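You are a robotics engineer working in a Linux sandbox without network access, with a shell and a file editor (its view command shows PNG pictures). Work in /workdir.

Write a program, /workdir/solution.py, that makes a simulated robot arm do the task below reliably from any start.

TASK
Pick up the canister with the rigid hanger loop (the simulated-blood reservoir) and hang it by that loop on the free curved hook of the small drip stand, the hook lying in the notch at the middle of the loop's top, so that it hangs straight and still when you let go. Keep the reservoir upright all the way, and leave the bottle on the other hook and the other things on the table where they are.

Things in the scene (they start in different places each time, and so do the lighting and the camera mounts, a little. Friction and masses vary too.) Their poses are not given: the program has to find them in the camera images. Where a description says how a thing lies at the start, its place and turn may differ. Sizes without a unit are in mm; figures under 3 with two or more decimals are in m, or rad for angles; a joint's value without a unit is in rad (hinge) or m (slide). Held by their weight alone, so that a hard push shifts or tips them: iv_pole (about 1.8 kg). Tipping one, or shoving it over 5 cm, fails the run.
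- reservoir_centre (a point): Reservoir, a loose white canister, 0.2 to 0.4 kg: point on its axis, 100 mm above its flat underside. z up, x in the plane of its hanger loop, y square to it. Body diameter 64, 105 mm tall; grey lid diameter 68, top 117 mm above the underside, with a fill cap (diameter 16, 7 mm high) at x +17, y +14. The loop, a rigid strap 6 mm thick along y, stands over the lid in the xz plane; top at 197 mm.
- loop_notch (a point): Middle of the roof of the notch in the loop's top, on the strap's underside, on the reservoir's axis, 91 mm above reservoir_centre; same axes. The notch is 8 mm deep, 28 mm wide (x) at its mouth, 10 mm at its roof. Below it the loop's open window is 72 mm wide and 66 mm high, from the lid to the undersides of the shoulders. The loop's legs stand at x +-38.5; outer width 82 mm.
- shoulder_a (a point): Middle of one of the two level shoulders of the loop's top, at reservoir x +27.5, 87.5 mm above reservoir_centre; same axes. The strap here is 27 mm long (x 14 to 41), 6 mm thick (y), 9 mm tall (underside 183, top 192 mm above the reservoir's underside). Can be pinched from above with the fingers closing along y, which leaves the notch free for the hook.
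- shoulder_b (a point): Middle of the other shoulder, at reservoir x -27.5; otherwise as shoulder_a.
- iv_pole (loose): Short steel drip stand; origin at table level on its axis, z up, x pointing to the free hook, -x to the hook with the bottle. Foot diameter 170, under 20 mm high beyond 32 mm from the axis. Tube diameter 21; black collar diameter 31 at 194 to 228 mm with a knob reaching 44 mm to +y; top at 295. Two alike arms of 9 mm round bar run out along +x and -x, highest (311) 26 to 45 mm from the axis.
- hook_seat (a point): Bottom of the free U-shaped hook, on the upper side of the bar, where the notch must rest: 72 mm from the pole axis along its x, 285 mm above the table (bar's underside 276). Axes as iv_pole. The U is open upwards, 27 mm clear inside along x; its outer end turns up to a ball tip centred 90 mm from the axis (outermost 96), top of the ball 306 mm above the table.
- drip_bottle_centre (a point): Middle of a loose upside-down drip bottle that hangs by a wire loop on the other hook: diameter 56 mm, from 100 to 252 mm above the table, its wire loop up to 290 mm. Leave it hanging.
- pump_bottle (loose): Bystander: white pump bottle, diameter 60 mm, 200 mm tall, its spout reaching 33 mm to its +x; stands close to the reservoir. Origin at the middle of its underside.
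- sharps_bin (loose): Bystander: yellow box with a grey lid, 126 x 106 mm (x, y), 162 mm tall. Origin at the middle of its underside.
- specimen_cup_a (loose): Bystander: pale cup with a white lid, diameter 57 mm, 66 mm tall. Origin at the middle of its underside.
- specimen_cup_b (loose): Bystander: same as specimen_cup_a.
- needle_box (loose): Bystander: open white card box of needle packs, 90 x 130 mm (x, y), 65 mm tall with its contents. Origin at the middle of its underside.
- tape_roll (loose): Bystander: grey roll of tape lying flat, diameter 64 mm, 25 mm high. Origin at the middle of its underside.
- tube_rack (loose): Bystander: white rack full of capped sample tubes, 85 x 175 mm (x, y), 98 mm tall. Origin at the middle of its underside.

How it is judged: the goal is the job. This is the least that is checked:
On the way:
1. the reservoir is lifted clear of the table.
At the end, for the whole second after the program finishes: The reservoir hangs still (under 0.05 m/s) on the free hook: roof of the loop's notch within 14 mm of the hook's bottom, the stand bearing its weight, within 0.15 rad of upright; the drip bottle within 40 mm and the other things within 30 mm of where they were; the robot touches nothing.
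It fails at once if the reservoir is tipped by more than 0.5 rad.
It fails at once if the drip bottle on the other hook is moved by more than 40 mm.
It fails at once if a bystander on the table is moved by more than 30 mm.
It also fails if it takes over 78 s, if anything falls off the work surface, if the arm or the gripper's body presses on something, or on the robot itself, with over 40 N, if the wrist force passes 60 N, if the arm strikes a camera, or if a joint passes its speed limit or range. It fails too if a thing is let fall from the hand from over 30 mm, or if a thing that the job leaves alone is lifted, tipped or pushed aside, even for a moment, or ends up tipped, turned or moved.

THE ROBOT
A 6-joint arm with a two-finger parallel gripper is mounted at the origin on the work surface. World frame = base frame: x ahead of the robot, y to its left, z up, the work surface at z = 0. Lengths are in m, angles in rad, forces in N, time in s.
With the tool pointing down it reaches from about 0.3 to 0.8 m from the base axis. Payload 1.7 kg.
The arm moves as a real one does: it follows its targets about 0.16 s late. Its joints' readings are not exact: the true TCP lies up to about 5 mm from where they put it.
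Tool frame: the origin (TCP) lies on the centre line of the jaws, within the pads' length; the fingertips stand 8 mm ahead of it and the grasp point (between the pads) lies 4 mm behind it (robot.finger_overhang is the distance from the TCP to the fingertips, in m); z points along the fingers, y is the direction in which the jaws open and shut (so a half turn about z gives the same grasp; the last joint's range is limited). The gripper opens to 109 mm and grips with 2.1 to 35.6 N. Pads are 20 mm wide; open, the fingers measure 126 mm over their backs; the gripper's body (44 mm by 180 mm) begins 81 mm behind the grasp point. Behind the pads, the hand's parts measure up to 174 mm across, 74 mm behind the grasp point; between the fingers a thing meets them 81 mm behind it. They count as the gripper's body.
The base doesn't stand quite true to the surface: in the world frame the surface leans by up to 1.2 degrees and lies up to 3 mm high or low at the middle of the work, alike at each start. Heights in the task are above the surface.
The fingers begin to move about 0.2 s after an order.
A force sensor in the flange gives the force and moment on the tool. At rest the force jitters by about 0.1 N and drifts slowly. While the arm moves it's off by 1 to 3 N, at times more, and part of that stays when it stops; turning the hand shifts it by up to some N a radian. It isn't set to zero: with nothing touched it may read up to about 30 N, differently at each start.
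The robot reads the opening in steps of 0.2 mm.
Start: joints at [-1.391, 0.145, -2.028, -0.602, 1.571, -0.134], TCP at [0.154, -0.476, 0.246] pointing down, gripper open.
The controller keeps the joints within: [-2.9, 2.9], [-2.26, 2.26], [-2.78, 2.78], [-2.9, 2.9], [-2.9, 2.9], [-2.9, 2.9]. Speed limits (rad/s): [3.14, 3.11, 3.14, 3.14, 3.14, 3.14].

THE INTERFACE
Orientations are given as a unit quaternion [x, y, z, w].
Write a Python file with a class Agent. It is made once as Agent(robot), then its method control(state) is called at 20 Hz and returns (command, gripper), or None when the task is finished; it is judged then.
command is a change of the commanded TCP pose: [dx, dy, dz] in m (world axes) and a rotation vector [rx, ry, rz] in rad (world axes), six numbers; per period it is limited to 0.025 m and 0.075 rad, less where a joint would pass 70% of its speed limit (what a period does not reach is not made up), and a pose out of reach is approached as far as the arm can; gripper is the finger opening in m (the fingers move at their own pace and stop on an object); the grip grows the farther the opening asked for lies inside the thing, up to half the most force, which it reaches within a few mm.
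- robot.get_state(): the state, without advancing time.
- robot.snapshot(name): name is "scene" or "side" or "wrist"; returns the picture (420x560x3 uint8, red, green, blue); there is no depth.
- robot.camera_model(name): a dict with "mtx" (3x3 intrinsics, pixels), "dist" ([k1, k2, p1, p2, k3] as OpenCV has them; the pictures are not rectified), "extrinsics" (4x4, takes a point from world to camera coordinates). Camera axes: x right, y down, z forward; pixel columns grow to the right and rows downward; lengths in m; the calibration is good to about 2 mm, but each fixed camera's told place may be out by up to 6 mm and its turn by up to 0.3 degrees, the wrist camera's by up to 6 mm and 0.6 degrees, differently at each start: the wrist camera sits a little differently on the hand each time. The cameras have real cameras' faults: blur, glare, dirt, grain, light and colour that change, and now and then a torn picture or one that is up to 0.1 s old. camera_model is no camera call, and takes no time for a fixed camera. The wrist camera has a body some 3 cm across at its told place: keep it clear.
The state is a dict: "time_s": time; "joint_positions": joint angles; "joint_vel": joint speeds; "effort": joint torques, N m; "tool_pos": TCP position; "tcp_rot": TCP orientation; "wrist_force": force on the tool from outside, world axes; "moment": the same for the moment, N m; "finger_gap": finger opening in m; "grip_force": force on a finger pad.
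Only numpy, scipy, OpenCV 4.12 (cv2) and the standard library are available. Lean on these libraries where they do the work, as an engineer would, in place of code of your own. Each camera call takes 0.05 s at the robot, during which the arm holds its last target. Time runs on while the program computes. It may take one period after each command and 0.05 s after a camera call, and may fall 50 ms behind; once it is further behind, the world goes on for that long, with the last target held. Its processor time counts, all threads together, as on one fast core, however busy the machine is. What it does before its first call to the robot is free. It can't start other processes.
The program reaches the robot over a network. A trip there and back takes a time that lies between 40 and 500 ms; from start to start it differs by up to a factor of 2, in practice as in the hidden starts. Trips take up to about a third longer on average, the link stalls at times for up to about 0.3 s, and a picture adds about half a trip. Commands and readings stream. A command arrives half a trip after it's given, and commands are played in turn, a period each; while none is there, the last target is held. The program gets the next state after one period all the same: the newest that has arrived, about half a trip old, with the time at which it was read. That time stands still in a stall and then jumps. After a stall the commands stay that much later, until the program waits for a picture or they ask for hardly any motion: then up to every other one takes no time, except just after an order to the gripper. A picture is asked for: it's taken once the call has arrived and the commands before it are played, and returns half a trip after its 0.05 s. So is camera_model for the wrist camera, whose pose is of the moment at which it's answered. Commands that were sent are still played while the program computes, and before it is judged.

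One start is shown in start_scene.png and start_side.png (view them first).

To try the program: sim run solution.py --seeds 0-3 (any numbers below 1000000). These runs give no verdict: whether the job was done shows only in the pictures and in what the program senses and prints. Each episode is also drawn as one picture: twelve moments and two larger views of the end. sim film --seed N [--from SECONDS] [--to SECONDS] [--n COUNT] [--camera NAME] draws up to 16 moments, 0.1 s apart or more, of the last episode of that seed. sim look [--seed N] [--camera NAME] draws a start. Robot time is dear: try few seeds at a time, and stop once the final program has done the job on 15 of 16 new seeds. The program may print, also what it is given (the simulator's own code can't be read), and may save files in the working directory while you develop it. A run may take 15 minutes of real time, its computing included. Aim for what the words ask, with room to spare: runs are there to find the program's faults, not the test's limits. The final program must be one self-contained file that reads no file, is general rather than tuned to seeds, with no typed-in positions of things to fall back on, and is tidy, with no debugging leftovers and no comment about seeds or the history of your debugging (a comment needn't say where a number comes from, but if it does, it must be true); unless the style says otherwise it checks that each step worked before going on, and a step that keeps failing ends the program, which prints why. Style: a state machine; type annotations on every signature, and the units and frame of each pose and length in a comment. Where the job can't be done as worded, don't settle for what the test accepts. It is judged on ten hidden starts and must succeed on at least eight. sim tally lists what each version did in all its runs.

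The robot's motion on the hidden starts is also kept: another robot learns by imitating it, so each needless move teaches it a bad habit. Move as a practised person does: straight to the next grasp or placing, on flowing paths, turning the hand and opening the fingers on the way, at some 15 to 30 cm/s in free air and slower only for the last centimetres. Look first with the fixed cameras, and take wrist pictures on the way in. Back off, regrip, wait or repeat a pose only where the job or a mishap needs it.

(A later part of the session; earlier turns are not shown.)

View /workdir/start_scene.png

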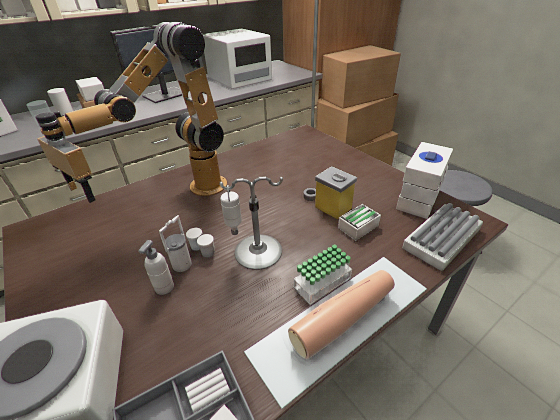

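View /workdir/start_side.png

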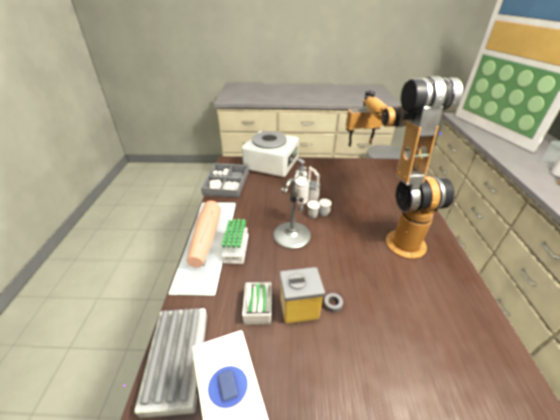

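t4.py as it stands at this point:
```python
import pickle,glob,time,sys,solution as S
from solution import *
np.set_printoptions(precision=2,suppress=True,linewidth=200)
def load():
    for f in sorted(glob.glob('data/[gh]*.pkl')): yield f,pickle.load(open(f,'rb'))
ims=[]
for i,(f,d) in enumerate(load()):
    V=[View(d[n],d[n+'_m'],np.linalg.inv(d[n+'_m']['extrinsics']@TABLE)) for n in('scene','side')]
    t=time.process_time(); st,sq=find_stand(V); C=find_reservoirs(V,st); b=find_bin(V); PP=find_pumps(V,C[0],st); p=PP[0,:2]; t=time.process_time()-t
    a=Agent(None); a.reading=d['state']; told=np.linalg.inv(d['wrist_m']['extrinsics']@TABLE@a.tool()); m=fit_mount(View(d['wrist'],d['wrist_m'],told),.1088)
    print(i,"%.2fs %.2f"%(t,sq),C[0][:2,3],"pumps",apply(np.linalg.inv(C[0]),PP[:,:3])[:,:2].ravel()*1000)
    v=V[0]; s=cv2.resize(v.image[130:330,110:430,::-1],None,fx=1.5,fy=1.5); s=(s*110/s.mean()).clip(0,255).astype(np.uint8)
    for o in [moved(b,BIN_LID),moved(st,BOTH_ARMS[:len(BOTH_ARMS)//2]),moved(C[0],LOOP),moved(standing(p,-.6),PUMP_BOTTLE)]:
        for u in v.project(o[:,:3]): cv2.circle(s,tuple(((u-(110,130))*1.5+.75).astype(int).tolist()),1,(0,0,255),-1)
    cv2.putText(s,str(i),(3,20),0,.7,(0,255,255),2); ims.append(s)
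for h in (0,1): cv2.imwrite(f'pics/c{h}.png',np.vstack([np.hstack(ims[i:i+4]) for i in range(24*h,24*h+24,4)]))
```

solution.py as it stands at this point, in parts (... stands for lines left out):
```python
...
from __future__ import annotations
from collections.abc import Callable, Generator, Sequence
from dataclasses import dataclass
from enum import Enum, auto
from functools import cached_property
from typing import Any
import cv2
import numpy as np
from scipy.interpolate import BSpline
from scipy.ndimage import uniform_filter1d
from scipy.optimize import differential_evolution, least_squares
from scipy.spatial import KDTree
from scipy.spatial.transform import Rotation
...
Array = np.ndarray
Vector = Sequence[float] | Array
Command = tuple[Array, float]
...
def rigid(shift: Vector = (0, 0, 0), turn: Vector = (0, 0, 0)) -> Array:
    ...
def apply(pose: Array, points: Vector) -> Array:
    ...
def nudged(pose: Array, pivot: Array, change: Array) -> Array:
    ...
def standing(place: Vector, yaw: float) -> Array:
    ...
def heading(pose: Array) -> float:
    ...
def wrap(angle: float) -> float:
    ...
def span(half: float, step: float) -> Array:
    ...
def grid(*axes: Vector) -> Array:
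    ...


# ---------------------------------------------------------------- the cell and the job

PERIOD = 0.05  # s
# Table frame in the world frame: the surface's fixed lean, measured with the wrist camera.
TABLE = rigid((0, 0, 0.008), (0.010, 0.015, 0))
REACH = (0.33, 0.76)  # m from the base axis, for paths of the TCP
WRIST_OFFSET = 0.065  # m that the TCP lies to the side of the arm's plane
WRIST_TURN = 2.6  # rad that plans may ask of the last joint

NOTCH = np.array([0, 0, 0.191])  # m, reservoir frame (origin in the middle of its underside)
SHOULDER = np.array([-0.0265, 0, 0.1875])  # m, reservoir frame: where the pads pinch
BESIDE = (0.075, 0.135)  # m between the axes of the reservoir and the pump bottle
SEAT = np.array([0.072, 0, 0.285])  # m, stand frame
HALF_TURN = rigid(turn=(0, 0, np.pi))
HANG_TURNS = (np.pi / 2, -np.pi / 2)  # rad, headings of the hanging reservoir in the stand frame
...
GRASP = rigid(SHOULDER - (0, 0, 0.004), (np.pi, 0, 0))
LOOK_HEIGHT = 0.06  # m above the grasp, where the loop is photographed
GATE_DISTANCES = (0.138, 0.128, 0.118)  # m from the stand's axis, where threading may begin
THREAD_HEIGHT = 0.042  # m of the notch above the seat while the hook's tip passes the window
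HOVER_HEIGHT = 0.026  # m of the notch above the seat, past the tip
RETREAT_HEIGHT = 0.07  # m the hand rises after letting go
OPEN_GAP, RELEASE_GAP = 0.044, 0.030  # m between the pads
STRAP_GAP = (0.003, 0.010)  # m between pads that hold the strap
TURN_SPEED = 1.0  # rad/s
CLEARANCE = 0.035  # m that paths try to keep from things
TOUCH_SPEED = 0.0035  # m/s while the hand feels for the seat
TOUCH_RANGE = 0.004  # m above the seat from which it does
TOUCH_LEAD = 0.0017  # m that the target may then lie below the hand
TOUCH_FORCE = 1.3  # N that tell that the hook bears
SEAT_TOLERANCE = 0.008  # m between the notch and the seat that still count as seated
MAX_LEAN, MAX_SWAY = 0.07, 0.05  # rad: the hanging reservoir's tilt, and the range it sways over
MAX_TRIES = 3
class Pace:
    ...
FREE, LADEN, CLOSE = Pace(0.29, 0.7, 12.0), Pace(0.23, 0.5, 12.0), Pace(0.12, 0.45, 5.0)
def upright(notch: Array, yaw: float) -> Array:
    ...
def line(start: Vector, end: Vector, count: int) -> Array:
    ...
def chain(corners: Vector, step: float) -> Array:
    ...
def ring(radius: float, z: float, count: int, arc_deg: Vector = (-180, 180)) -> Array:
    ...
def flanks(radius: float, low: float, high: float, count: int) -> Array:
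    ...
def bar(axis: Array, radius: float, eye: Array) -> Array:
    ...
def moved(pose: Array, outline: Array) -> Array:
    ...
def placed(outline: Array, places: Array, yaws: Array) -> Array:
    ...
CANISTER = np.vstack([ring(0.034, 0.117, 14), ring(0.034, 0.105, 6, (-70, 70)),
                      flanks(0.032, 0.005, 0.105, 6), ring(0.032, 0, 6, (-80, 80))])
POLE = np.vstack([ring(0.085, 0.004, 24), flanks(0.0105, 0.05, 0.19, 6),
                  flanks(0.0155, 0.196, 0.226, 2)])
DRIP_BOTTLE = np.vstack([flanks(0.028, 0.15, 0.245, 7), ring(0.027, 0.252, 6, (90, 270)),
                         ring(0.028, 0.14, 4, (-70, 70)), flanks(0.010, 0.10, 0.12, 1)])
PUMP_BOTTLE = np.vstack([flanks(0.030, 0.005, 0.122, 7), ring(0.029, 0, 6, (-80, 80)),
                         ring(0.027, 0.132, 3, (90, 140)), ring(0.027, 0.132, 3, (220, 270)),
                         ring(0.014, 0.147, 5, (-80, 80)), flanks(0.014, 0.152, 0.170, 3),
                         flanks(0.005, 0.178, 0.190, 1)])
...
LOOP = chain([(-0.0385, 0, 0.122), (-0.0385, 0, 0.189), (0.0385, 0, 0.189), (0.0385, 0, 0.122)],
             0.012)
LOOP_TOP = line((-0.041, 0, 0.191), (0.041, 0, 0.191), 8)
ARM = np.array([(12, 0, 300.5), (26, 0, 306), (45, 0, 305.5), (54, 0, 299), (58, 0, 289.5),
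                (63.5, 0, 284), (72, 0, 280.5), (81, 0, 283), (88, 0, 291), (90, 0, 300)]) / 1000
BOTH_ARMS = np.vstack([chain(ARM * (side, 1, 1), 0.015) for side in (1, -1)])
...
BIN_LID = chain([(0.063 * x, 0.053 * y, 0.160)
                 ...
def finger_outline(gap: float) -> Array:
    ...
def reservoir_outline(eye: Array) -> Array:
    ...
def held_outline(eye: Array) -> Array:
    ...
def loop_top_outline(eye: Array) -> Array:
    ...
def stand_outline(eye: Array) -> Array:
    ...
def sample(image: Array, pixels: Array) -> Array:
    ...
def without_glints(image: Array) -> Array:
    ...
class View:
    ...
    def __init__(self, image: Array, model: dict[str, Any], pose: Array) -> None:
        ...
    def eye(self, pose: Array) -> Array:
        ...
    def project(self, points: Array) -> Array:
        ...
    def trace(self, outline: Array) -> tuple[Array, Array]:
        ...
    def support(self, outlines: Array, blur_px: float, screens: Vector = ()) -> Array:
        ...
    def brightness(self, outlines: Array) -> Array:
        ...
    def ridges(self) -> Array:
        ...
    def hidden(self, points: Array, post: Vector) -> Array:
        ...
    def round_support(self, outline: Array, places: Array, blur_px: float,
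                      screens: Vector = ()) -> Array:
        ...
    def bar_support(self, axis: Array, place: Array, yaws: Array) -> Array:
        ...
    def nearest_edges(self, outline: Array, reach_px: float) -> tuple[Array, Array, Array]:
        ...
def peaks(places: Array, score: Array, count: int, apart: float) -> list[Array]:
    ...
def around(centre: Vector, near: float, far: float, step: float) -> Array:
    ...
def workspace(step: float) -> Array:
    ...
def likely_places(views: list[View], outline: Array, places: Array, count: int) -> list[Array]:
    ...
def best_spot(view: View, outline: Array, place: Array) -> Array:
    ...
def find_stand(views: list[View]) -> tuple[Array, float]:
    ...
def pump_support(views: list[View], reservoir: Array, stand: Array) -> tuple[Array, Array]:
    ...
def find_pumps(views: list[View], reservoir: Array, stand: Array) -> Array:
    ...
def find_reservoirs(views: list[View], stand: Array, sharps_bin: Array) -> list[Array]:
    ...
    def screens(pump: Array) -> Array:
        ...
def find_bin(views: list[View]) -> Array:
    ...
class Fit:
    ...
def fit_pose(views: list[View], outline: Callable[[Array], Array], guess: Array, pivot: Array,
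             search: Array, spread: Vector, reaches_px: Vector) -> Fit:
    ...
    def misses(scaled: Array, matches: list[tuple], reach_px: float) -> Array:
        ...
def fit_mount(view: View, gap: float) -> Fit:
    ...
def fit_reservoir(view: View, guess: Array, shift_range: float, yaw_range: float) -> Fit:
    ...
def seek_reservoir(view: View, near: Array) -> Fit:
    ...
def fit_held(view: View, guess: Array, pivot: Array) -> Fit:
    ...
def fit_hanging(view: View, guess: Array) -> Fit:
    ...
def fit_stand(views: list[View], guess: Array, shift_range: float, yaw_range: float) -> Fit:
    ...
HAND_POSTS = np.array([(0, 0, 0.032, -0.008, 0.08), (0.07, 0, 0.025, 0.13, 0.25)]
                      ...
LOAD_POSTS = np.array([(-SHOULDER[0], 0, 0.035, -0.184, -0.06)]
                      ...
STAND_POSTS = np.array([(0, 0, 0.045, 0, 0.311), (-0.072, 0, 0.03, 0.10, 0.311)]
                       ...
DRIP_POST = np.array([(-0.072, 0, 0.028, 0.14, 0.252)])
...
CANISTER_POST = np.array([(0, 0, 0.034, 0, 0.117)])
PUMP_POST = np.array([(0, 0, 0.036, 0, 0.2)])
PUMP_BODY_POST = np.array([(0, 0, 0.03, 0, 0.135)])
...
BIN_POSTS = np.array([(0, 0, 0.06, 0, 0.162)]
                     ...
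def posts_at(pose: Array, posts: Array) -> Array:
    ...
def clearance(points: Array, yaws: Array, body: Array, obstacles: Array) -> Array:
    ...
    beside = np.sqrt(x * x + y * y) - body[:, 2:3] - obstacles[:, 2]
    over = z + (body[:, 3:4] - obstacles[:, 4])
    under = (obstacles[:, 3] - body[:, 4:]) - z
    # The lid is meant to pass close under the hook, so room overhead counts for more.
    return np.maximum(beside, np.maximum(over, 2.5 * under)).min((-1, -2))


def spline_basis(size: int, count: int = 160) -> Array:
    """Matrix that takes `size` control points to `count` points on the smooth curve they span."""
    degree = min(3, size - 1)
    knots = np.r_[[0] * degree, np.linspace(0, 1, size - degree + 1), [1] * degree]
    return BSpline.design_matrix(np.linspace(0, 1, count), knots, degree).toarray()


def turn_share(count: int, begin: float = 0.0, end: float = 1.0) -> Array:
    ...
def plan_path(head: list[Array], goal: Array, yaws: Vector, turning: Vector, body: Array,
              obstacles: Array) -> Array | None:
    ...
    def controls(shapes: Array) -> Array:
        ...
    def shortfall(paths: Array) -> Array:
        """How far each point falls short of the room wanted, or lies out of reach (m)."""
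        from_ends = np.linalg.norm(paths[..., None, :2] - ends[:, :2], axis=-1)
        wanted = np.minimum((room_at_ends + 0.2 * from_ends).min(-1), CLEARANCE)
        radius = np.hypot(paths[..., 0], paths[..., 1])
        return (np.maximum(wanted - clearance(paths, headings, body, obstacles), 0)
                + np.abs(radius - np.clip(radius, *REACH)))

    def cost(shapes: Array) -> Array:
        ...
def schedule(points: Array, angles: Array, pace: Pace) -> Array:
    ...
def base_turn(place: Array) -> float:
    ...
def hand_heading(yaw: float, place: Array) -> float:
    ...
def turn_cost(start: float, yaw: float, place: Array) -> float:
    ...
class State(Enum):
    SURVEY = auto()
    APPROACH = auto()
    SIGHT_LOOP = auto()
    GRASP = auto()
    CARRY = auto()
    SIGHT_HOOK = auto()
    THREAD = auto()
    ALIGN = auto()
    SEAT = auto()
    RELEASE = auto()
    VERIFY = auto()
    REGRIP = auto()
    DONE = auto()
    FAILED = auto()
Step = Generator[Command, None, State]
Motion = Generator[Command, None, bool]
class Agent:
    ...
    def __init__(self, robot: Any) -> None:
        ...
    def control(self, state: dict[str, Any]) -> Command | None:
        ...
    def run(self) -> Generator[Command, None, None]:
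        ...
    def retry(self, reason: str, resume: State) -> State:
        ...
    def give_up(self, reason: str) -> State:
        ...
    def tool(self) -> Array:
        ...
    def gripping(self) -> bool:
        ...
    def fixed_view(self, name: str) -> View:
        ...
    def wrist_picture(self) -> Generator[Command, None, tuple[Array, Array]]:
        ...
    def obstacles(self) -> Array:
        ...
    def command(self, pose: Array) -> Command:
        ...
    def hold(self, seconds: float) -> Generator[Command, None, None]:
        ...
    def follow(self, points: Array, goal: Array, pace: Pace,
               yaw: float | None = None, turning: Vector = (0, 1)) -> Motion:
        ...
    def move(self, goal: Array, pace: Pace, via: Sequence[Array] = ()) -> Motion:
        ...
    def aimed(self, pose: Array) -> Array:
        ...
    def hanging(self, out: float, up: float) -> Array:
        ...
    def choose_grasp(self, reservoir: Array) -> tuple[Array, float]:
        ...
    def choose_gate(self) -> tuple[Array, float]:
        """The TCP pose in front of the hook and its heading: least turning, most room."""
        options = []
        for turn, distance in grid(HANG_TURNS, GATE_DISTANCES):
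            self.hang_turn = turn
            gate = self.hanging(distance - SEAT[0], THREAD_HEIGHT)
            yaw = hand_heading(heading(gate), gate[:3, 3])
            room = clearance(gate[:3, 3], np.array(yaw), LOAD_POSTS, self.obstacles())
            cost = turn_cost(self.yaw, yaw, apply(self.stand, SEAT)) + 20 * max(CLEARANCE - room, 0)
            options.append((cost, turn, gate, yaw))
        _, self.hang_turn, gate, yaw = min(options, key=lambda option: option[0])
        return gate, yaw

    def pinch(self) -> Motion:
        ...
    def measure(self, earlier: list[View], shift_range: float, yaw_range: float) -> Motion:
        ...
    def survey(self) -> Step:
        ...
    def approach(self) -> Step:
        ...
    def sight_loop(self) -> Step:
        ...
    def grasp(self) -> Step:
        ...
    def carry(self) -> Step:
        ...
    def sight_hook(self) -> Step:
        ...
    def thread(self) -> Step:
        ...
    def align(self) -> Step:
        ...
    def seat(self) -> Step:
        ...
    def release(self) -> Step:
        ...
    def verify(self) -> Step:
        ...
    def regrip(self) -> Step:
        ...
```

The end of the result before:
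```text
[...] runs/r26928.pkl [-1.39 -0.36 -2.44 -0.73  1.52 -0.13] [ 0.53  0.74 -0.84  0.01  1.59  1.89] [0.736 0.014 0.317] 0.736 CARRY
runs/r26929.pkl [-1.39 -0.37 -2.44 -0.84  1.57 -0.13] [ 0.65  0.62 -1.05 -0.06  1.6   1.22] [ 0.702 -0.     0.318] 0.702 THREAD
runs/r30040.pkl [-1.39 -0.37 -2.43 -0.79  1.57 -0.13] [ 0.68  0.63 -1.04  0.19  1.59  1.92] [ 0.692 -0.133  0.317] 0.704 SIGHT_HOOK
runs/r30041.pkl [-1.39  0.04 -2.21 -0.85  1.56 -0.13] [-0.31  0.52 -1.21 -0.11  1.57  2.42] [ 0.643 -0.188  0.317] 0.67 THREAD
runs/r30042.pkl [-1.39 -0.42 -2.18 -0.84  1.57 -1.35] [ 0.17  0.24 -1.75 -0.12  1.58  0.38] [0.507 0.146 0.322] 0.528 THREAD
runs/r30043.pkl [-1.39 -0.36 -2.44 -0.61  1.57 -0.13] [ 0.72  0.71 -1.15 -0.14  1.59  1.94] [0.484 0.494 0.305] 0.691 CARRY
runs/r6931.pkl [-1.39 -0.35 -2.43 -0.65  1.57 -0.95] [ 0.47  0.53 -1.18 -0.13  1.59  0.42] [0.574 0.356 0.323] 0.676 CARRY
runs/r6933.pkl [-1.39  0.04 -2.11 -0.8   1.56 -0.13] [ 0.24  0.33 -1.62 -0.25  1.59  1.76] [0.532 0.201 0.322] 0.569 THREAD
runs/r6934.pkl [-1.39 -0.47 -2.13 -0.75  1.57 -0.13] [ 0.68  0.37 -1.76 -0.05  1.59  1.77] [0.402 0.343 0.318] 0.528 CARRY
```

```bash
cd /workdir && OPENBLAS_NUM_THREADS=1 python3 - <<'E'
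import pickle,glob,numpy as np
from scipy.optimize import least_squares
from solution import TABLE,apply
Q=[];P=[]
for f in sorted(glob.glob('runs/r*.pkl')):
    L=pickle.load(open(f,'rb'))['log']
    Q+=[l['joint_positions'] for l in L];P+=[l['tool_pos'] for l in L]
Q=np.array(Q);P=np.array(P);T=apply(np.linalg.inv(TABLE),P)
for P_ in (P,T):
  def res(x):
    r=np.hypot(P_[:,0],P_[:,1])
    return np.hypot(r-x[0],P_[:,2]-x[1])-np.sqrt(x[2]**2+x[3]**2+2*x[2]*x[3]*np.cos(Q[:,2]))
  s=least_squares(res,[.2,0,.4,.3],loss='soft_l1',f_scale=.003);print(s.x,s.fun.std(),abs(s.fun).max())
x=s.x
for q in (0,.5,.6,.7,.8,.9,1):print(q,np.sqrt(x[2]**2+x[3]**2+2*x[2]*x[3]*np.cos(q)))
E
OPENBLAS_NUM_THREADS=1 python3 t9.py; cat grab.py; ls data | head -80
```

```text
[0.20993756 0.05725941 0.35612925 0.28441959] 0.002132371516789046 0.008363390811014004
[0.20646864 0.04982694 0.36267727 0.28178598] 0.0020768189077328063 0.008359718828602869
0 0.6444632479442164
0.5 0.6247490677567504
0.6 0.6161431624073495
0.7 0.6060262851084255
0.8 0.594425205577461
0.9 0.5813707476715644
1 0.5668977754660846
0 T 3.9 4.4 appr [36. 17.] load stand/pump/bin [ 36.  17. 431.] drift@70 0 @105 2 r 0.34 0.66 z 0.25 0.32 q6 2.44 w 1.0 acc 1.0 turn -0.7 1.9
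1 T 3.8 2.5 appr [34. 17.] load stand/pump/bin [ 36.  23. 379.] drift@70 1 @105 6 r 0.33 0.55 z 0.36 0.32 q6 1.82 w 0.7 acc 0.9 turn 0.1 0.6
2 T 1.9 2.5 appr [36.  9.] load stand/pump/bin [ 35.  17. 410.] drift@70 1 @105 6 r 0.45 0.59 z 0.24 0.32 q6 2.07 w 0.8 acc 0.8 turn -0.4 -0.7
3 T 2.4 3.5 appr [36.  9.] load stand/pump/bin [33. 19. 57.] drift@70 1 @105 10 r 0.47 0.58 z 0.24 0.32 q6 1.76 w 0.8 acc 0.7 turn -1.1 1.1
4 T 3.6 3.8 appr [33. 17.] load stand/pump/bin [31. 23. 96.] drift@70 1 @105 9 r 0.33 0.72 z 0.37 0.32 q6 2.44 w 0.7 acc 0.9 turn -0.4 -0.8
5 T 2.5 3.6 appr [35.  9.] load stand/pump/bin [ 34.  17. 102.] drift@70 1 @105 7 r 0.48 0.62 z 0.25 0.32 q6 1.74 w 0.9 acc 0.8 turn 1.0 -1.3
6 T 4.0 3.8 appr [33. 11.] load stand/pump/bin [ 34.  18. 204.] drift@70 2 @105 17 r 0.33 0.67 z 0.38 0.32 q6 1.40 w 0.7 acc 0.9 turn 0.4 1.4
7 T 2.4 2.3 appr [36. 10.] load stand/pump/bin [ 36.  19. 232.] drift@70 1 @105 6 r 0.47 0.60 z 0.24 0.32 q6 1.80 w 0.6 acc 0.8 turn -0.7 0.1
8 T 3.2 3.0 appr [35. 17.] load stand/pump/bin [ 34.  30. 248.] drift@70 1 @105 8 r 0.33 0.70 z 0.24 0.32 q6 1.25 w 0.3 acc 0.8 turn 0.5 -0.3
9 T 3.5 3.2 appr [35. 17.] load stand/pump/bin [ 34.  15. 254.] drift@70 1 @105 11 r 0.34 0.73 z 0.28 0.32 q6 1.89 w 0.7 acc 0.8 turn 0.3 -1.0
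10 T 4.2 3.5 appr [32.  8.] load stand/pump/bin [32. 23. 86.] drift@70 2 @105 18 r 0.33 0.64 z 0.30 0.32 q6 0.65 w 0.7 acc 0.8 turn 1.7 -0.1
11 T 3.9 3.4 appr [33.  9.] load stand/pump/bin [ 33.  15. 132.] drift@70 2 @105 17 r 0.33 0.59 z 0.32 0.32 q6 0.35 w 0.7 acc 0.9 turn 1.5 -0.3
12 T 3.0 2.0 appr [35. 17.] load stand/pump/bin [ 36.  23. 443.] drift@70 0 @105 5 r 0.50 0.64 z 0.24 0.32 q6 1.34 w 0.9 acc 0.8 turn 1.9 -0.5
13 T 3.7 3.5 appr [32. 17.] load stand/pump/bin [ 32.  24. 226.] drift@70 1 @105 7 r 0.34 0.69 z 0.38 0.32 q6 2.29 w 0.6 acc 0.9 turn -0.1 -0.8
14 T 1.9 3.1 appr [35. 17.] load stand/pump/bin [ 36.  15. 467.] drift@70 1 @105 7 r 0.49 0.69 z 0.24 0.32 q6 2.50 w 0.8 acc 0.8 turn -0.6 -1.0
15 T 3.3 4.5 appr [36.  6.] load stand/pump/bin [ 30.   9. 109.] drift@70 1 @105 7 r 0.33 0.70 z 0.24 0.33 q6 1.35 w 0.8 acc 0.8 turn 0.3 1.5
16 T 4.3 2.7 appr [33.  9.] load stand/pump/bin [ 34.  18. 242.] drift@70 1 @105 7 r 0.35 0.68 z 0.38 0.32 q6 1.61 w 0.8 acc 0.9 turn 2.0 0.6
17 T 2.6 3.1 appr [35. 10.] load stand/pump/bin [ 35.  17. 262.] drift@70 1 @105 7 r 0.49 0.66 z 0.24 0.32 q6 1.40 w 0.9 acc 0.8 turn 1.1 -1.3
18 T 1.9 3.9 appr [61. 10.] load stand/pump/bin [ 33.  22. 179.] drift@70 1 @105 5 r 0.50 0.67 z 0.24 0.35 q6 0.93 w 0.9 acc 0.7 turn 1.0 -0.6
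19 T 1.8 3.5 appr [36. 10.] load stand/pump/bin [ 34.  21. 248.] drift@70 2 @105 17 r 0.49 0.71 z 0.24 0.32 q6 1.13 w 0.6 acc 0.8 turn -0.5 0.6
20 T 2.5 2.8 appr [35. 17.] load stand/pump/bin [ 36.  45. 384.] drift@70 0 @105 4 r 0.48 0.61 z 0.24 0.32 q6 1.12 w 1.0 acc 0.9 turn 0.8 1.2
21 T 4.2 3.2 appr [35. 17.] load stand/pump/bin [ 36.  30. 344.] drift@70 1 @105 7 r 0.33 0.70 z 0.24 0.32 q6 1.95 w 0.8 acc 0.8 turn 0.0 0.9
22 T 2.4 3.8 appr [35.  7.] load stand/pump/bin [ 31.  29. 219.] drift@70 1 @105 6 r 0.46 0.63 z 0.25 0.32 q6 1.69 w 0.8 acc 0.8 turn -1.0 1.1
23 T 3.6 5.0 appr [36. 17.] load stand/pump/bin [28. 15. 99.] drift@70 0 @105 1 r 0.33 0.70 z 0.25 0.45 q6 1.95 w 0.7 acc 0.8 turn 0.5 -1.1
24 T 2.5 3.0 appr [35. 13.] load stand/pump/bin [ 36.  17. 237.] drift@70 1 @105 5 r 0.49 0.64 z 0.24 0.32 q6 1.39 w 0.9 acc 0.8 turn 0.8 -1.1
25 T 2.1 3.9 appr [35.  7.] load stand/pump/bin [ 31.  23. 204.] drift@70 1 @105 6 r 0.49 0.71 z 0.24 0.32 q6 1.50 w 0.7 acc 0.8 turn -0.8 0.6
26 T 3.6 3.9 appr [34. 11.] load stand/pump/bin [34. 23. 86.] drift@70 2 @105 18 r 0.33 0.64 z 0.28 0.32 q6 1.76 w 0.7 acc 0.8 turn -0.1 1.4
27 T 4.3 3.6 appr [33.  8.] load stand/pump/bin [33. 19. 52.] drift@70 2 @105 12 r 0.34 0.65 z 0.36 0.32 q6 1.30 w 0.7 acc 0.9 turn 1.7 0.4
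28 T 3.9 3.5 appr [34. 17.] load stand/pump/bin [ 36.  19. 372.] drift@70 0 @105 3 r 0.34 0.70 z 0.29 0.32 q6 2.31 w 0.9 acc 1.0 turn -0.6 1.4
29 T 3.6 4.1 appr [35. 17.] load stand/pump/bin [ 31.  25. 115.] drift@70 2 @105 12 r 0.33 0.70 z 0.28 0.32 q6 2.57 w 0.5 acc 0.9 turn -0.6 -0.7
30 T 1.9 2.6 appr [36.  9.] load stand/pump/bin [ 35.  22. 506.] drift@70 1 @105 6 r 0.45 0.66 z 0.24 0.32 q6 2.34 w 0.8 acc 0.8 turn -0.8 -0.7
31 T 3.5 4.3 appr [35. 17.] load stand/pump/bin [ 31.  21. 106.] drift@70 0 @105 1 r 0.33 0.64 z 0.37 0.48 q6 2.01 w 0.7 acc 0.9 turn 0.2 -1.1
32 T 2.3 3.4 appr [35.  9.] load stand/pump/bin [ 33.  15. 139.] drift@70 1 @105 10 r 0.49 0.73 z 0.24 0.32 q6 1.36 w 0.6 acc 0.8 turn 0.7 -0.7
33 T 2.5 4.2 appr [35. 17.] load stand/pump/bin [ 33.  20. 179.] drift@70 0 @105 1 r 0.46 0.65 z 0.24 0.48 q6 1.91 w 0.8 acc 0.7 turn -1.2 1.3
34 T 3.7 3.5 appr [32. 17.] load stand/pump/bin [ 34.  26. 185.] drift@70 1 @105 10 r 0.36 0.61 z 0.39 0.32 q6 2.28 w 0.8 acc 0.9 turn 0.4 -1.5
35 T 3.9 4.3 appr [45. 17.] load stand/pump/bin [ 32.  16. 160.] drift@70 2 @105 8 r 0.33 0.66 z 0.24 0.34 q6 1.27 w 0.6 acc 0.9 turn 0.6 1.1
36 T 4.2 3.0 appr [34. 17.] load stand/pump/bin [ 36.  21. 392.] drift@70 1 @105 5 r 0.34 0.60 z 0.30 0.32 q6 0.72 w 1.0 acc 0.9 turn 2.0 -1.4
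37 T 1.6 3.5 appr [35. 17.] load stand/pump/bin [ 36.  10. 167.] drift@70 1 @105 7 r 0.50 0.63 z 0.24 0.32 q6 2.07 w 0.6 acc 0.8 turn -0.4 -0.5
38 T 2.7 3.8 appr [63. 17.] load stand/pump/bin [33. 23. 73.] drift@70 1 @105 5 r 0.34 0.52 z 0.24 0.36 q6 1.38 w 0.9 acc 0.7 turn 1.8 -0.7
39 T 2.5 3.5 appr [72.  9.] load stand/pump/bin [ 33.  34. 122.] drift@70 1 @105 9 r 0.48 0.63 z 0.24 0.32 q6 0.95 w 0.9 acc 0.7 turn 1.4 -0.9
40 T 4.3 2.5 appr [33. 15.] load stand/pump/bin [ 36.  14. 301.] drift@70 0 @105 5 r 0.46 0.65 z 0.29 0.32 q6 1.62 w 0.9 acc 0.9 turn 2.0 0.8
41 T 4.2 3.1 appr [33.  9.] load stand/pump/bin [ 35.  18. 322.] drift@70 1 @105 5 r 0.33 0.59 z 0.37 0.32 q6 2.23 w 0.9 acc 0.9 turn 2.1 1.3
42 T 2.1 2.9 appr [36. 14.] load stand/pump/bin [ 36.  17. 324.] drift@70 1 @105 7 r 0.50 0.65 z 0.24 0.32 q6 1.89 w 0.8 acc 0.8 turn -0.9 0.1
43 T 1.9 2.7 appr [45. 17.] load stand/pump/bin [ 36.  25. 478.] drift@70 1 @105 6 r 0.50 0.66 z 0.24 0.32 q6 2.25 w 0.8 acc 0.8 turn -0.7 -0.8
44 T 4.1 2.9 appr [46. 17.] load stand/pump/bin [ 36.  16. 412.] drift@70 1 @105 5 r 0.33 0.62 z 0.24 0.32 q6 0.86 w 0.9 acc 0.9 turn 1.7 -1.0
45 T 3.6 4.8 appr [33.  8.] load stand/pump/bin [31.  9. 64.] drift@70 0 @105 1 r 0.35 0.64 z 0.36 0.46 q6 1.30 w 0.8 acc 0.9 turn 0.3 1.5
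46 T 3.4 3.0 appr [35. 17.] load stand/pump/bin [ 34.  19. 327.] drift@70 1 @105 8 r 0.33 0.67 z 0.28 0.32 q6 2.48 w 0.8 acc 0.8 turn -0.8 0.9
47 T 4.2 2.6 appr [33. 17.] load stand/pump/bin [ 36.  23. 452.] drift@70 0 @105 2 r 0.33 0.60 z 0.24 0.32 q6 0.79 w 0.8 acc 0.9 turn 2.2 -0.8
import numpy as np, pickle, os, time
class Agent:
    def __init__(s, robot): s.r=robot
    def control(s, st):
        d={'state':st}
        for n in ['scene','side','wrist']:
            t=s.r.get_state()['time_s']
            d[n]=s.r.snapshot(n); d[n+'_m']=s.r.camera_model(n)

        k=len(os.listdir('data'))
        pickle.dump(d,open(f'data/h{k:02d}_{os.getpid()}.pkl','wb'))
        print(k, os.getpid())
        if k==0: print(st,[a for a in dir(s.r) if a[0]!='_'], s.r.finger_overhang, d['scene_m'],d['side_m'],d['wrist_m'])
        return None
g00_1009.pkl
g01_1010.pkl
g02_1008.pkl
g03_1011.pkl
g04_1346.pkl
g05_1607.pkl
g06_1613.pkl
g07_1610.pkl
g08_1883.pkl
g09_2200.pkl
g10_2258.pkl
g11_2261.pkl
h12_16475.pkl
h13_16480.pkl
h14_16478.pkl
h15_16479.pkl
h16_17126.pkl
h17_17129.pkl
h18_17123.pkl
h19_17132.pkl
h20_17719.pkl
h21_17722.pkl
h22_17725.pkl
h23_17728.pkl
h24_18321.pkl
h25_18318.pkl
h26_18315.pkl
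h27_18324.pkl
h28_18911.pkl
h29_18914.pkl
h30_18920.pkl
h31_18917.pkl
h32_19507.pkl
h33_19510.pkl
h34_19513.pkl
h35_19516.pkl
h36_20010.pkl
h37_20033.pkl
h38_20082.pkl
h39_20112.pkl
h40_20653.pkl
h41_20712.pkl
h42_20808.pkl
h43_20811.pkl
h44_21375.pkl
h45_21425.pkl
h46_21457.pkl
h47_21460.pkl
```

```bash
cd /workdir && cp solution.py v_noreach.py && sim run grab.py --seeds 6000 | head -5; cat ed.py; python3 - <<'E'
from ed import *
sub('''REACH = (0.33, 0.76)  # m from the base axis, for paths of the TCP
''','''MIN_RADIUS = 0.33  # m from the base axis, for paths of the TCP
# With the tool down, the elbow is straight (and may flip) when the TCP is 0.644 m from this point.
REACH_CENTRE = (0.206, 0.05)  # m out from the base axis, m above the table
REACH = 0.605  # m from it, for paths of the TCP
''')
sub('''def spline_basis(''','''def overreach(points: Array) -> Array:
    """How far (m) each TCP point lies outside the arm's easy reach; too far out counts double."""
    radius = np.hypot(points[..., 0], points[..., 1])
    stretch = np.hypot(radius - REACH_CENTRE[0], points[..., 2] - REACH_CENTRE[1])
    return np.maximum(MIN_RADIUS - radius, 0) + 2 * np.maximum(stretch - REACH, 0)


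def spline_basis(''')
sub('''        radius = np.hypot(paths[..., 0], paths[..., 1])
        return (np.maximum(wanted - clearance(paths, headings, body, obstacles), 0)
                + np.abs(radius - np.clip(radius, *REACH)))
''','''        room = clearance(paths, headings, body, obstacles)
        return np.maximum(wanted - room, 0) + overreach(paths)
''')
sub('''            cost = turn_cost(self.yaw, yaw, apply(self.stand, SEAT)) + 20 * max(CLEARANCE - room, 0)
''','''            cost = (turn_cost(self.yaw, yaw, apply(self.stand, SEAT))
                    + 20 * (max(CLEARANCE - room, 0) + overreach(gate[:3, 3])))
''')
E
grep -n "REACH" solution.py; awk 'length>100' solution.py
cat > t14.py <<'E'
import pickle,glob
from multiprocessing import Pool
from solution import *
D=[pickle.load(open(f,'rb')) for f in sorted(glob.glob('data/[gh]*.pkl'))]
class Rb:
    def __init__(s,d): s.d=d
    def snapshot(s,n): return s.d[n]
    def camera_model(s,n): return s.d[n+'_m']
def one(i):
    d=D[i];a=Agent(Rb(d)); a.reading=d['state']; a.target=a.tool(); a.yaw=heading(a.target); list(a.survey())
    r=a.candidates[0]; return dict(stand=a.stand,bin=a.bin,res=r,pump=find_pumps(a.fixed_views,r,a.stand)[:1],start=a.target)
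R=Pool(4).map(one,range(len(D))); pickle.dump(R,open('layouts.pkl','wb'))
for i,r in enumerate(R):
    s=r['stand'];p=r['res'][:2,3];u=r['pump'][0,:2]-p
    print(i,'stand',s[:2,3].round(2),'r %.2f yaw %.2f rel %.2f'%(np.hypot(*s[:2,3]),heading(s),wrap(heading(s)-np.arctan2(s[1,3],s[0,3]))),'res',p.round(2),'r %.2f d %.2f'%(np.hypot(*p),np.linalg.norm(p-s[:2,3])),'pump',u.round(2),'bin',(r['bin'][:2,3]).round(2))
E
OPENBLAS_NUM_THREADS=1 python3 t14.py
```

```text
seed 6000: ran (2.09 s)
  peaks (forces smoothed over 0.04 s; joint_speed as a share of its limit): {'wrist_N': 0.01, 'joint_speed': 0.0}
  printed:
    48 20175
1 run
import re
def sub(a,b):
    s=open('solution.py').read(); assert s.count(a)==1,(s.count(a),a); open('solution.py','w').write(s.replace(a,b))
def between(a,b,new):
    s=open('solution.py').read(); i=s.index(a); j=s.index(b,i+1) if b else len(s); open('solution.py','w').write(s[:i]+new+s[j:])
87:REACH_CENTRE = (0.206, 0.05)  # m out from the base axis, m above the table
88:REACH = 0.605  # m from it, for paths of the TCP
641:    stretch = np.hypot(radius - REACH_CENTRE[0], points[..., 2] - REACH_CENTRE[1])
642:    return np.maximum(MIN_RADIUS - radius, 0) + 2 * np.maximum(stretch - REACH, 0)
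0 stand [0.6  0.07] r 0.60 yaw 1.52 rel 1.40 res [0.53 0.36] r 0.64 d 0.29 pump [-0.04 -0.09] bin [ 0.47 -0.3 ]
1 stand [0.44 0.04] r 0.44 yaw 1.05 rel 0.97 res [0.39 0.37] r 0.54 d 0.34 pump [-0.04  0.1 ] bin [ 0.5  -0.32]
2 stand [ 0.46 -0.02] r 0.46 yaw -0.79 rel -0.74 res [ 0.42 -0.26] r 0.50 d 0.24 pump [-0.01 -0.1 ] bin [0.5 0.4]
3 stand [0.42 0.14] r 0.44 yaw 0.31 rel -0.00 res [ 0.44 -0.26] r 0.51 d 0.40 pump [-0.08 -0.06] bin [0.5  0.34]
4 stand [ 0.52 -0.04] r 0.52 yaw -0.89 rel -0.82 res [0.52 0.27] r 0.58 d 0.30 pump [-0.01 -0.1 ] bin [ 0.5  -0.33]
5 stand [0.46 0.14] r 0.48 yaw 0.00 rel -0.30 res [ 0.59 -0.23] r 0.63 d 0.39 pump [-0.1   0.01] bin [0.52 0.34]
6 stand [0.5  0.06] r 0.50 yaw -1.05 rel -1.17 res [0.56 0.37] r 0.67 d 0.32 pump [-0.07  0.07] bin [ 0.52 -0.36]
7 stand [0.46 0.05] r 0.46 yaw -0.26 rel -0.38 res [ 0.53 -0.23] r 0.58 d 0.29 pump [-0.02 -0.1 ] bin [0.5  0.34]
8 stand [ 0.59 -0.09] r 0.60 yaw 0.52 rel 0.67 res [0.39 0.24] r 0.46 d 0.39 pump [-0.08  0.08] bin [ 0.52 -0.32]
9 stand [0.58 0.  ] r 0.58 yaw -0.37 rel -0.37 res [0.51 0.26] r 0.57 d 0.27 pump [-0.05  0.08] bin [ 0.47 -0.33]
10 stand [0.52 0.02] r 0.52 yaw -1.26 rel -1.30 res [0.5  0.36] r 0.61 d 0.34 pump [0.1  0.04] bin [ 0.51 -0.3 ]
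11 stand [0.48 0.04] r 0.48 yaw -1.57 rel -1.65 res [0.44 0.26] r 0.51 d 0.23 pump [-0.09 -0.03] bin [ 0.5  -0.33]
12 stand [ 0.57 -0.07] r 0.57 yaw -1.41 rel -1.29 res [ 0.57 -0.33] r 0.65 d 0.25 pump [-0.08 -0.06] bin [0.54 0.34]
13 stand [0.47 0.04] r 0.47 yaw -0.58 rel -0.65 res [0.51 0.28] r 0.59 d 0.25 pump [ 0.02 -0.1 ] bin [ 0.52 -0.36]
14 stand [ 0.6  -0.04] r 0.60 yaw -1.26 rel -1.20 res [ 0.47 -0.35] r 0.58 d 0.34 pump [0.03 0.09] bin [0.48 0.37]
15 stand [ 0.56 -0.01] r 0.56 yaw -0.99 rel -0.98 res [0.47 0.24] r 0.53 d 0.26 pump [ 0.05 -0.07] bin [ 0.56 -0.34]
16 stand [ 0.55 -0.02] r 0.55 yaw -0.16 rel -0.12 res [0.59 0.21] r 0.63 d 0.23 pump [-0.07 -0.07] bin [ 0.47 -0.34]
17 stand [ 0.52 -0.04] r 0.53 yaw 0.05 rel 0.14 res [ 0.6  -0.24] r 0.64 d 0.21 pump [-0.1  0. ] bin [0.5 0.3]
18 stand [ 0.54 -0.02] r 0.54 yaw 0.68 rel 0.72 res [ 0.42 -0.39] r 0.57 d 0.39 pump [ 0.1  -0.01] bin [0.52 0.33]
19 stand [ 0.57 -0.  ] r 0.57 yaw 0.47 rel 0.47 res [ 0.44 -0.37] r 0.57 d 0.39 pump [-0.03 -0.1 ] bin [0.48 0.36]
20 stand [ 0.52 -0.02] r 0.52 yaw -0.79 rel -0.75 res [ 0.59 -0.22] r 0.63 d 0.22 pump [-0.12  0.03] bin [0.5  0.36]
21 stand [0.56 0.02] r 0.56 yaw 1.26 rel 1.22 res [0.49 0.49] r 0.69 d 0.47 pump [-0.02  0.11] bin [ 0.49 -0.29]
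22 stand [ 0.48 -0.01] r 0.48 yaw 0.37 rel 0.38 res [ 0.44 -0.24] r 0.51 d 0.24 pump [0.06 0.09] bin [0.49 0.34]
23 stand [ 0.55 -0.12] r 0.56 yaw -0.31 rel -0.10 res [0.38 0.35] r 0.52 d 0.50 pump [ 0.07 -0.07] bin [ 0.51 -0.3 ]
24 stand [ 0.46 -0.04] r 0.46 yaw 0.05 rel 0.15 res [ 0.61 -0.25] r 0.66 d 0.26 pump [-0.09  0.04] bin [0.47 0.3 ]
25 stand [0.57 0.08] r 0.57 yaw 0.16 rel 0.02 res [ 0.48 -0.34] r 0.60 d 0.43 pump [0.04 0.1 ] bin [0.51 0.35]
26 stand [0.51 0.01] r 0.51 yaw -1.47 rel -1.49 res [0.55 0.31] r 0.63 d 0.30 pump [-0.04  0.1 ] bin [ 0.55 -0.31]
27 stand [ 0.46 -0.09] r 0.47 yaw -0.73 rel -0.55 res [0.58 0.36] r 0.68 d 0.46 pump [0.09 0.04] bin [ 0.57 -0.34]
28 stand [0.55 0.05] r 0.55 yaw 1.10 rel 1.01 res [0.57 0.34] r 0.66 d 0.30 pump [-0.02 -0.1 ] bin [ 0.53 -0.29]
29 stand [ 0.5  -0.02] r 0.50 yaw -0.94 rel -0.89 res [0.39 0.33] r 0.52 d 0.37 pump [-0.02 -0.1 ] bin [ 0.52 -0.34]
30 stand [ 0.56 -0.07] r 0.56 yaw -1.15 rel -1.03 res [ 0.39 -0.28] r 0.48 d 0.27 pump [-0.05 -0.09] bin [0.49 0.41]
31 stand [ 0.47 -0.07] r 0.48 yaw -0.58 rel -0.43 res [0.46 0.23] r 0.52 d 0.30 pump [ 0.06 -0.08] bin [ 0.54 -0.36]
32 stand [0.59 0.07] r 0.59 yaw 0.31 rel 0.19 res [ 0.56 -0.27] r 0.62 d 0.34 pump [-0.07  0.06] bin [0.59 0.34]
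33 stand [ 0.49 -0.02] r 0.49 yaw 0.42 rel 0.46 res [ 0.45 -0.23] r 0.51 d 0.21 pump [0.08 0.07] bin [0.45 0.28]
34 stand [0.45 0.04] r 0.45 yaw -0.84 rel -0.94 res [0.53 0.26] r 0.59 d 0.23 pump [-0.05  0.09] bin [ 0.5  -0.34]
35 stand [0.61 0.05] r 0.61 yaw -1.10 rel -1.18 res [0.45 0.4 ] r 0.60 d 0.39 pump [ 0.08 -0.05] bin [ 0.54 -0.36]
36 stand [ 0.54 -0.  ] r 0.54 yaw 0.99 rel 1.00 res [0.52 0.28] r 0.59 d 0.28 pump [-0.08 -0.05] bin [ 0.52 -0.38]
37 stand [0.44 0.07] r 0.45 yaw -0.58 rel -0.74 res [ 0.42 -0.41] r 0.59 d 0.48 pump [0.01 0.09] bin [0.5  0.26]
38 stand [0.5  0.01] r 0.50 yaw 1.36 rel 1.34 res [ 0.41 -0.28] r 0.49 d 0.30 pump [0.09 0.05] bin [0.54 0.31]
39 stand [ 0.51 -0.01] r 0.51 yaw 0.84 rel 0.86 res [ 0.48 -0.29] r 0.56 d 0.28 pump [0.11 0.01] bin [0.48 0.3 ]
40 stand [0.45 0.09] r 0.46 yaw 0.05 rel -0.14 res [0.63 0.24] r 0.68 d 0.24 pump [0.07 0.06] bin [ 0.57 -0.31]
41 stand [ 0.46 -0.01] r 0.46 yaw 0.63 rel 0.65 res [0.47 0.23] r 0.52 d 0.24 pump [0.06 0.08] bin [ 0.5  -0.34]
42 stand [ 0.48 -0.01] r 0.48 yaw -0.52 rel -0.49 res [ 0.48 -0.45] r 0.65 d 0.43 pump [-0.05 -0.08] bin [0.55 0.34]
43 stand [ 0.54 -0.1 ] r 0.55 yaw -1.10 rel -0.92 res [ 0.47 -0.45] r 0.65 d 0.36 pump [-0.04 -0.1 ] bin [0.5  0.36]
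44 stand [0.53 0.07] r 0.54 yaw 0.99 rel 0.87 res [0.45 0.35] r 0.57 d 0.29 pump [0.08 0.05] bin [ 0.5  -0.32]
45 stand [ 0.5  -0.09] r 0.50 yaw -0.99 rel -0.81 res [0.58 0.25] r 0.63 d 0.35 pump [ 0.05 -0.08] bin [ 0.5  -0.38]
46 stand [ 0.55 -0.02] r 0.55 yaw 0.47 rel 0.50 res [0.39 0.25] r 0.46 d 0.32 pump [0.04 0.09] bin [ 0.46 -0.34]
47 stand [0.6  0.11] r 0.61 yaw 1.78 rel 1.60 res [0.48 0.28] r 0.55 d 0.21 pump [0.06 0.08] bin [ 0.48 -0.3 ]
48 stand [0.52 0.06] r 0.52 yaw -0.79 rel -0.89 res [ 0.6  -0.23] r 0.64 d 0.30 pump [0.04 0.1 ] bin [0.5  0.29]
```

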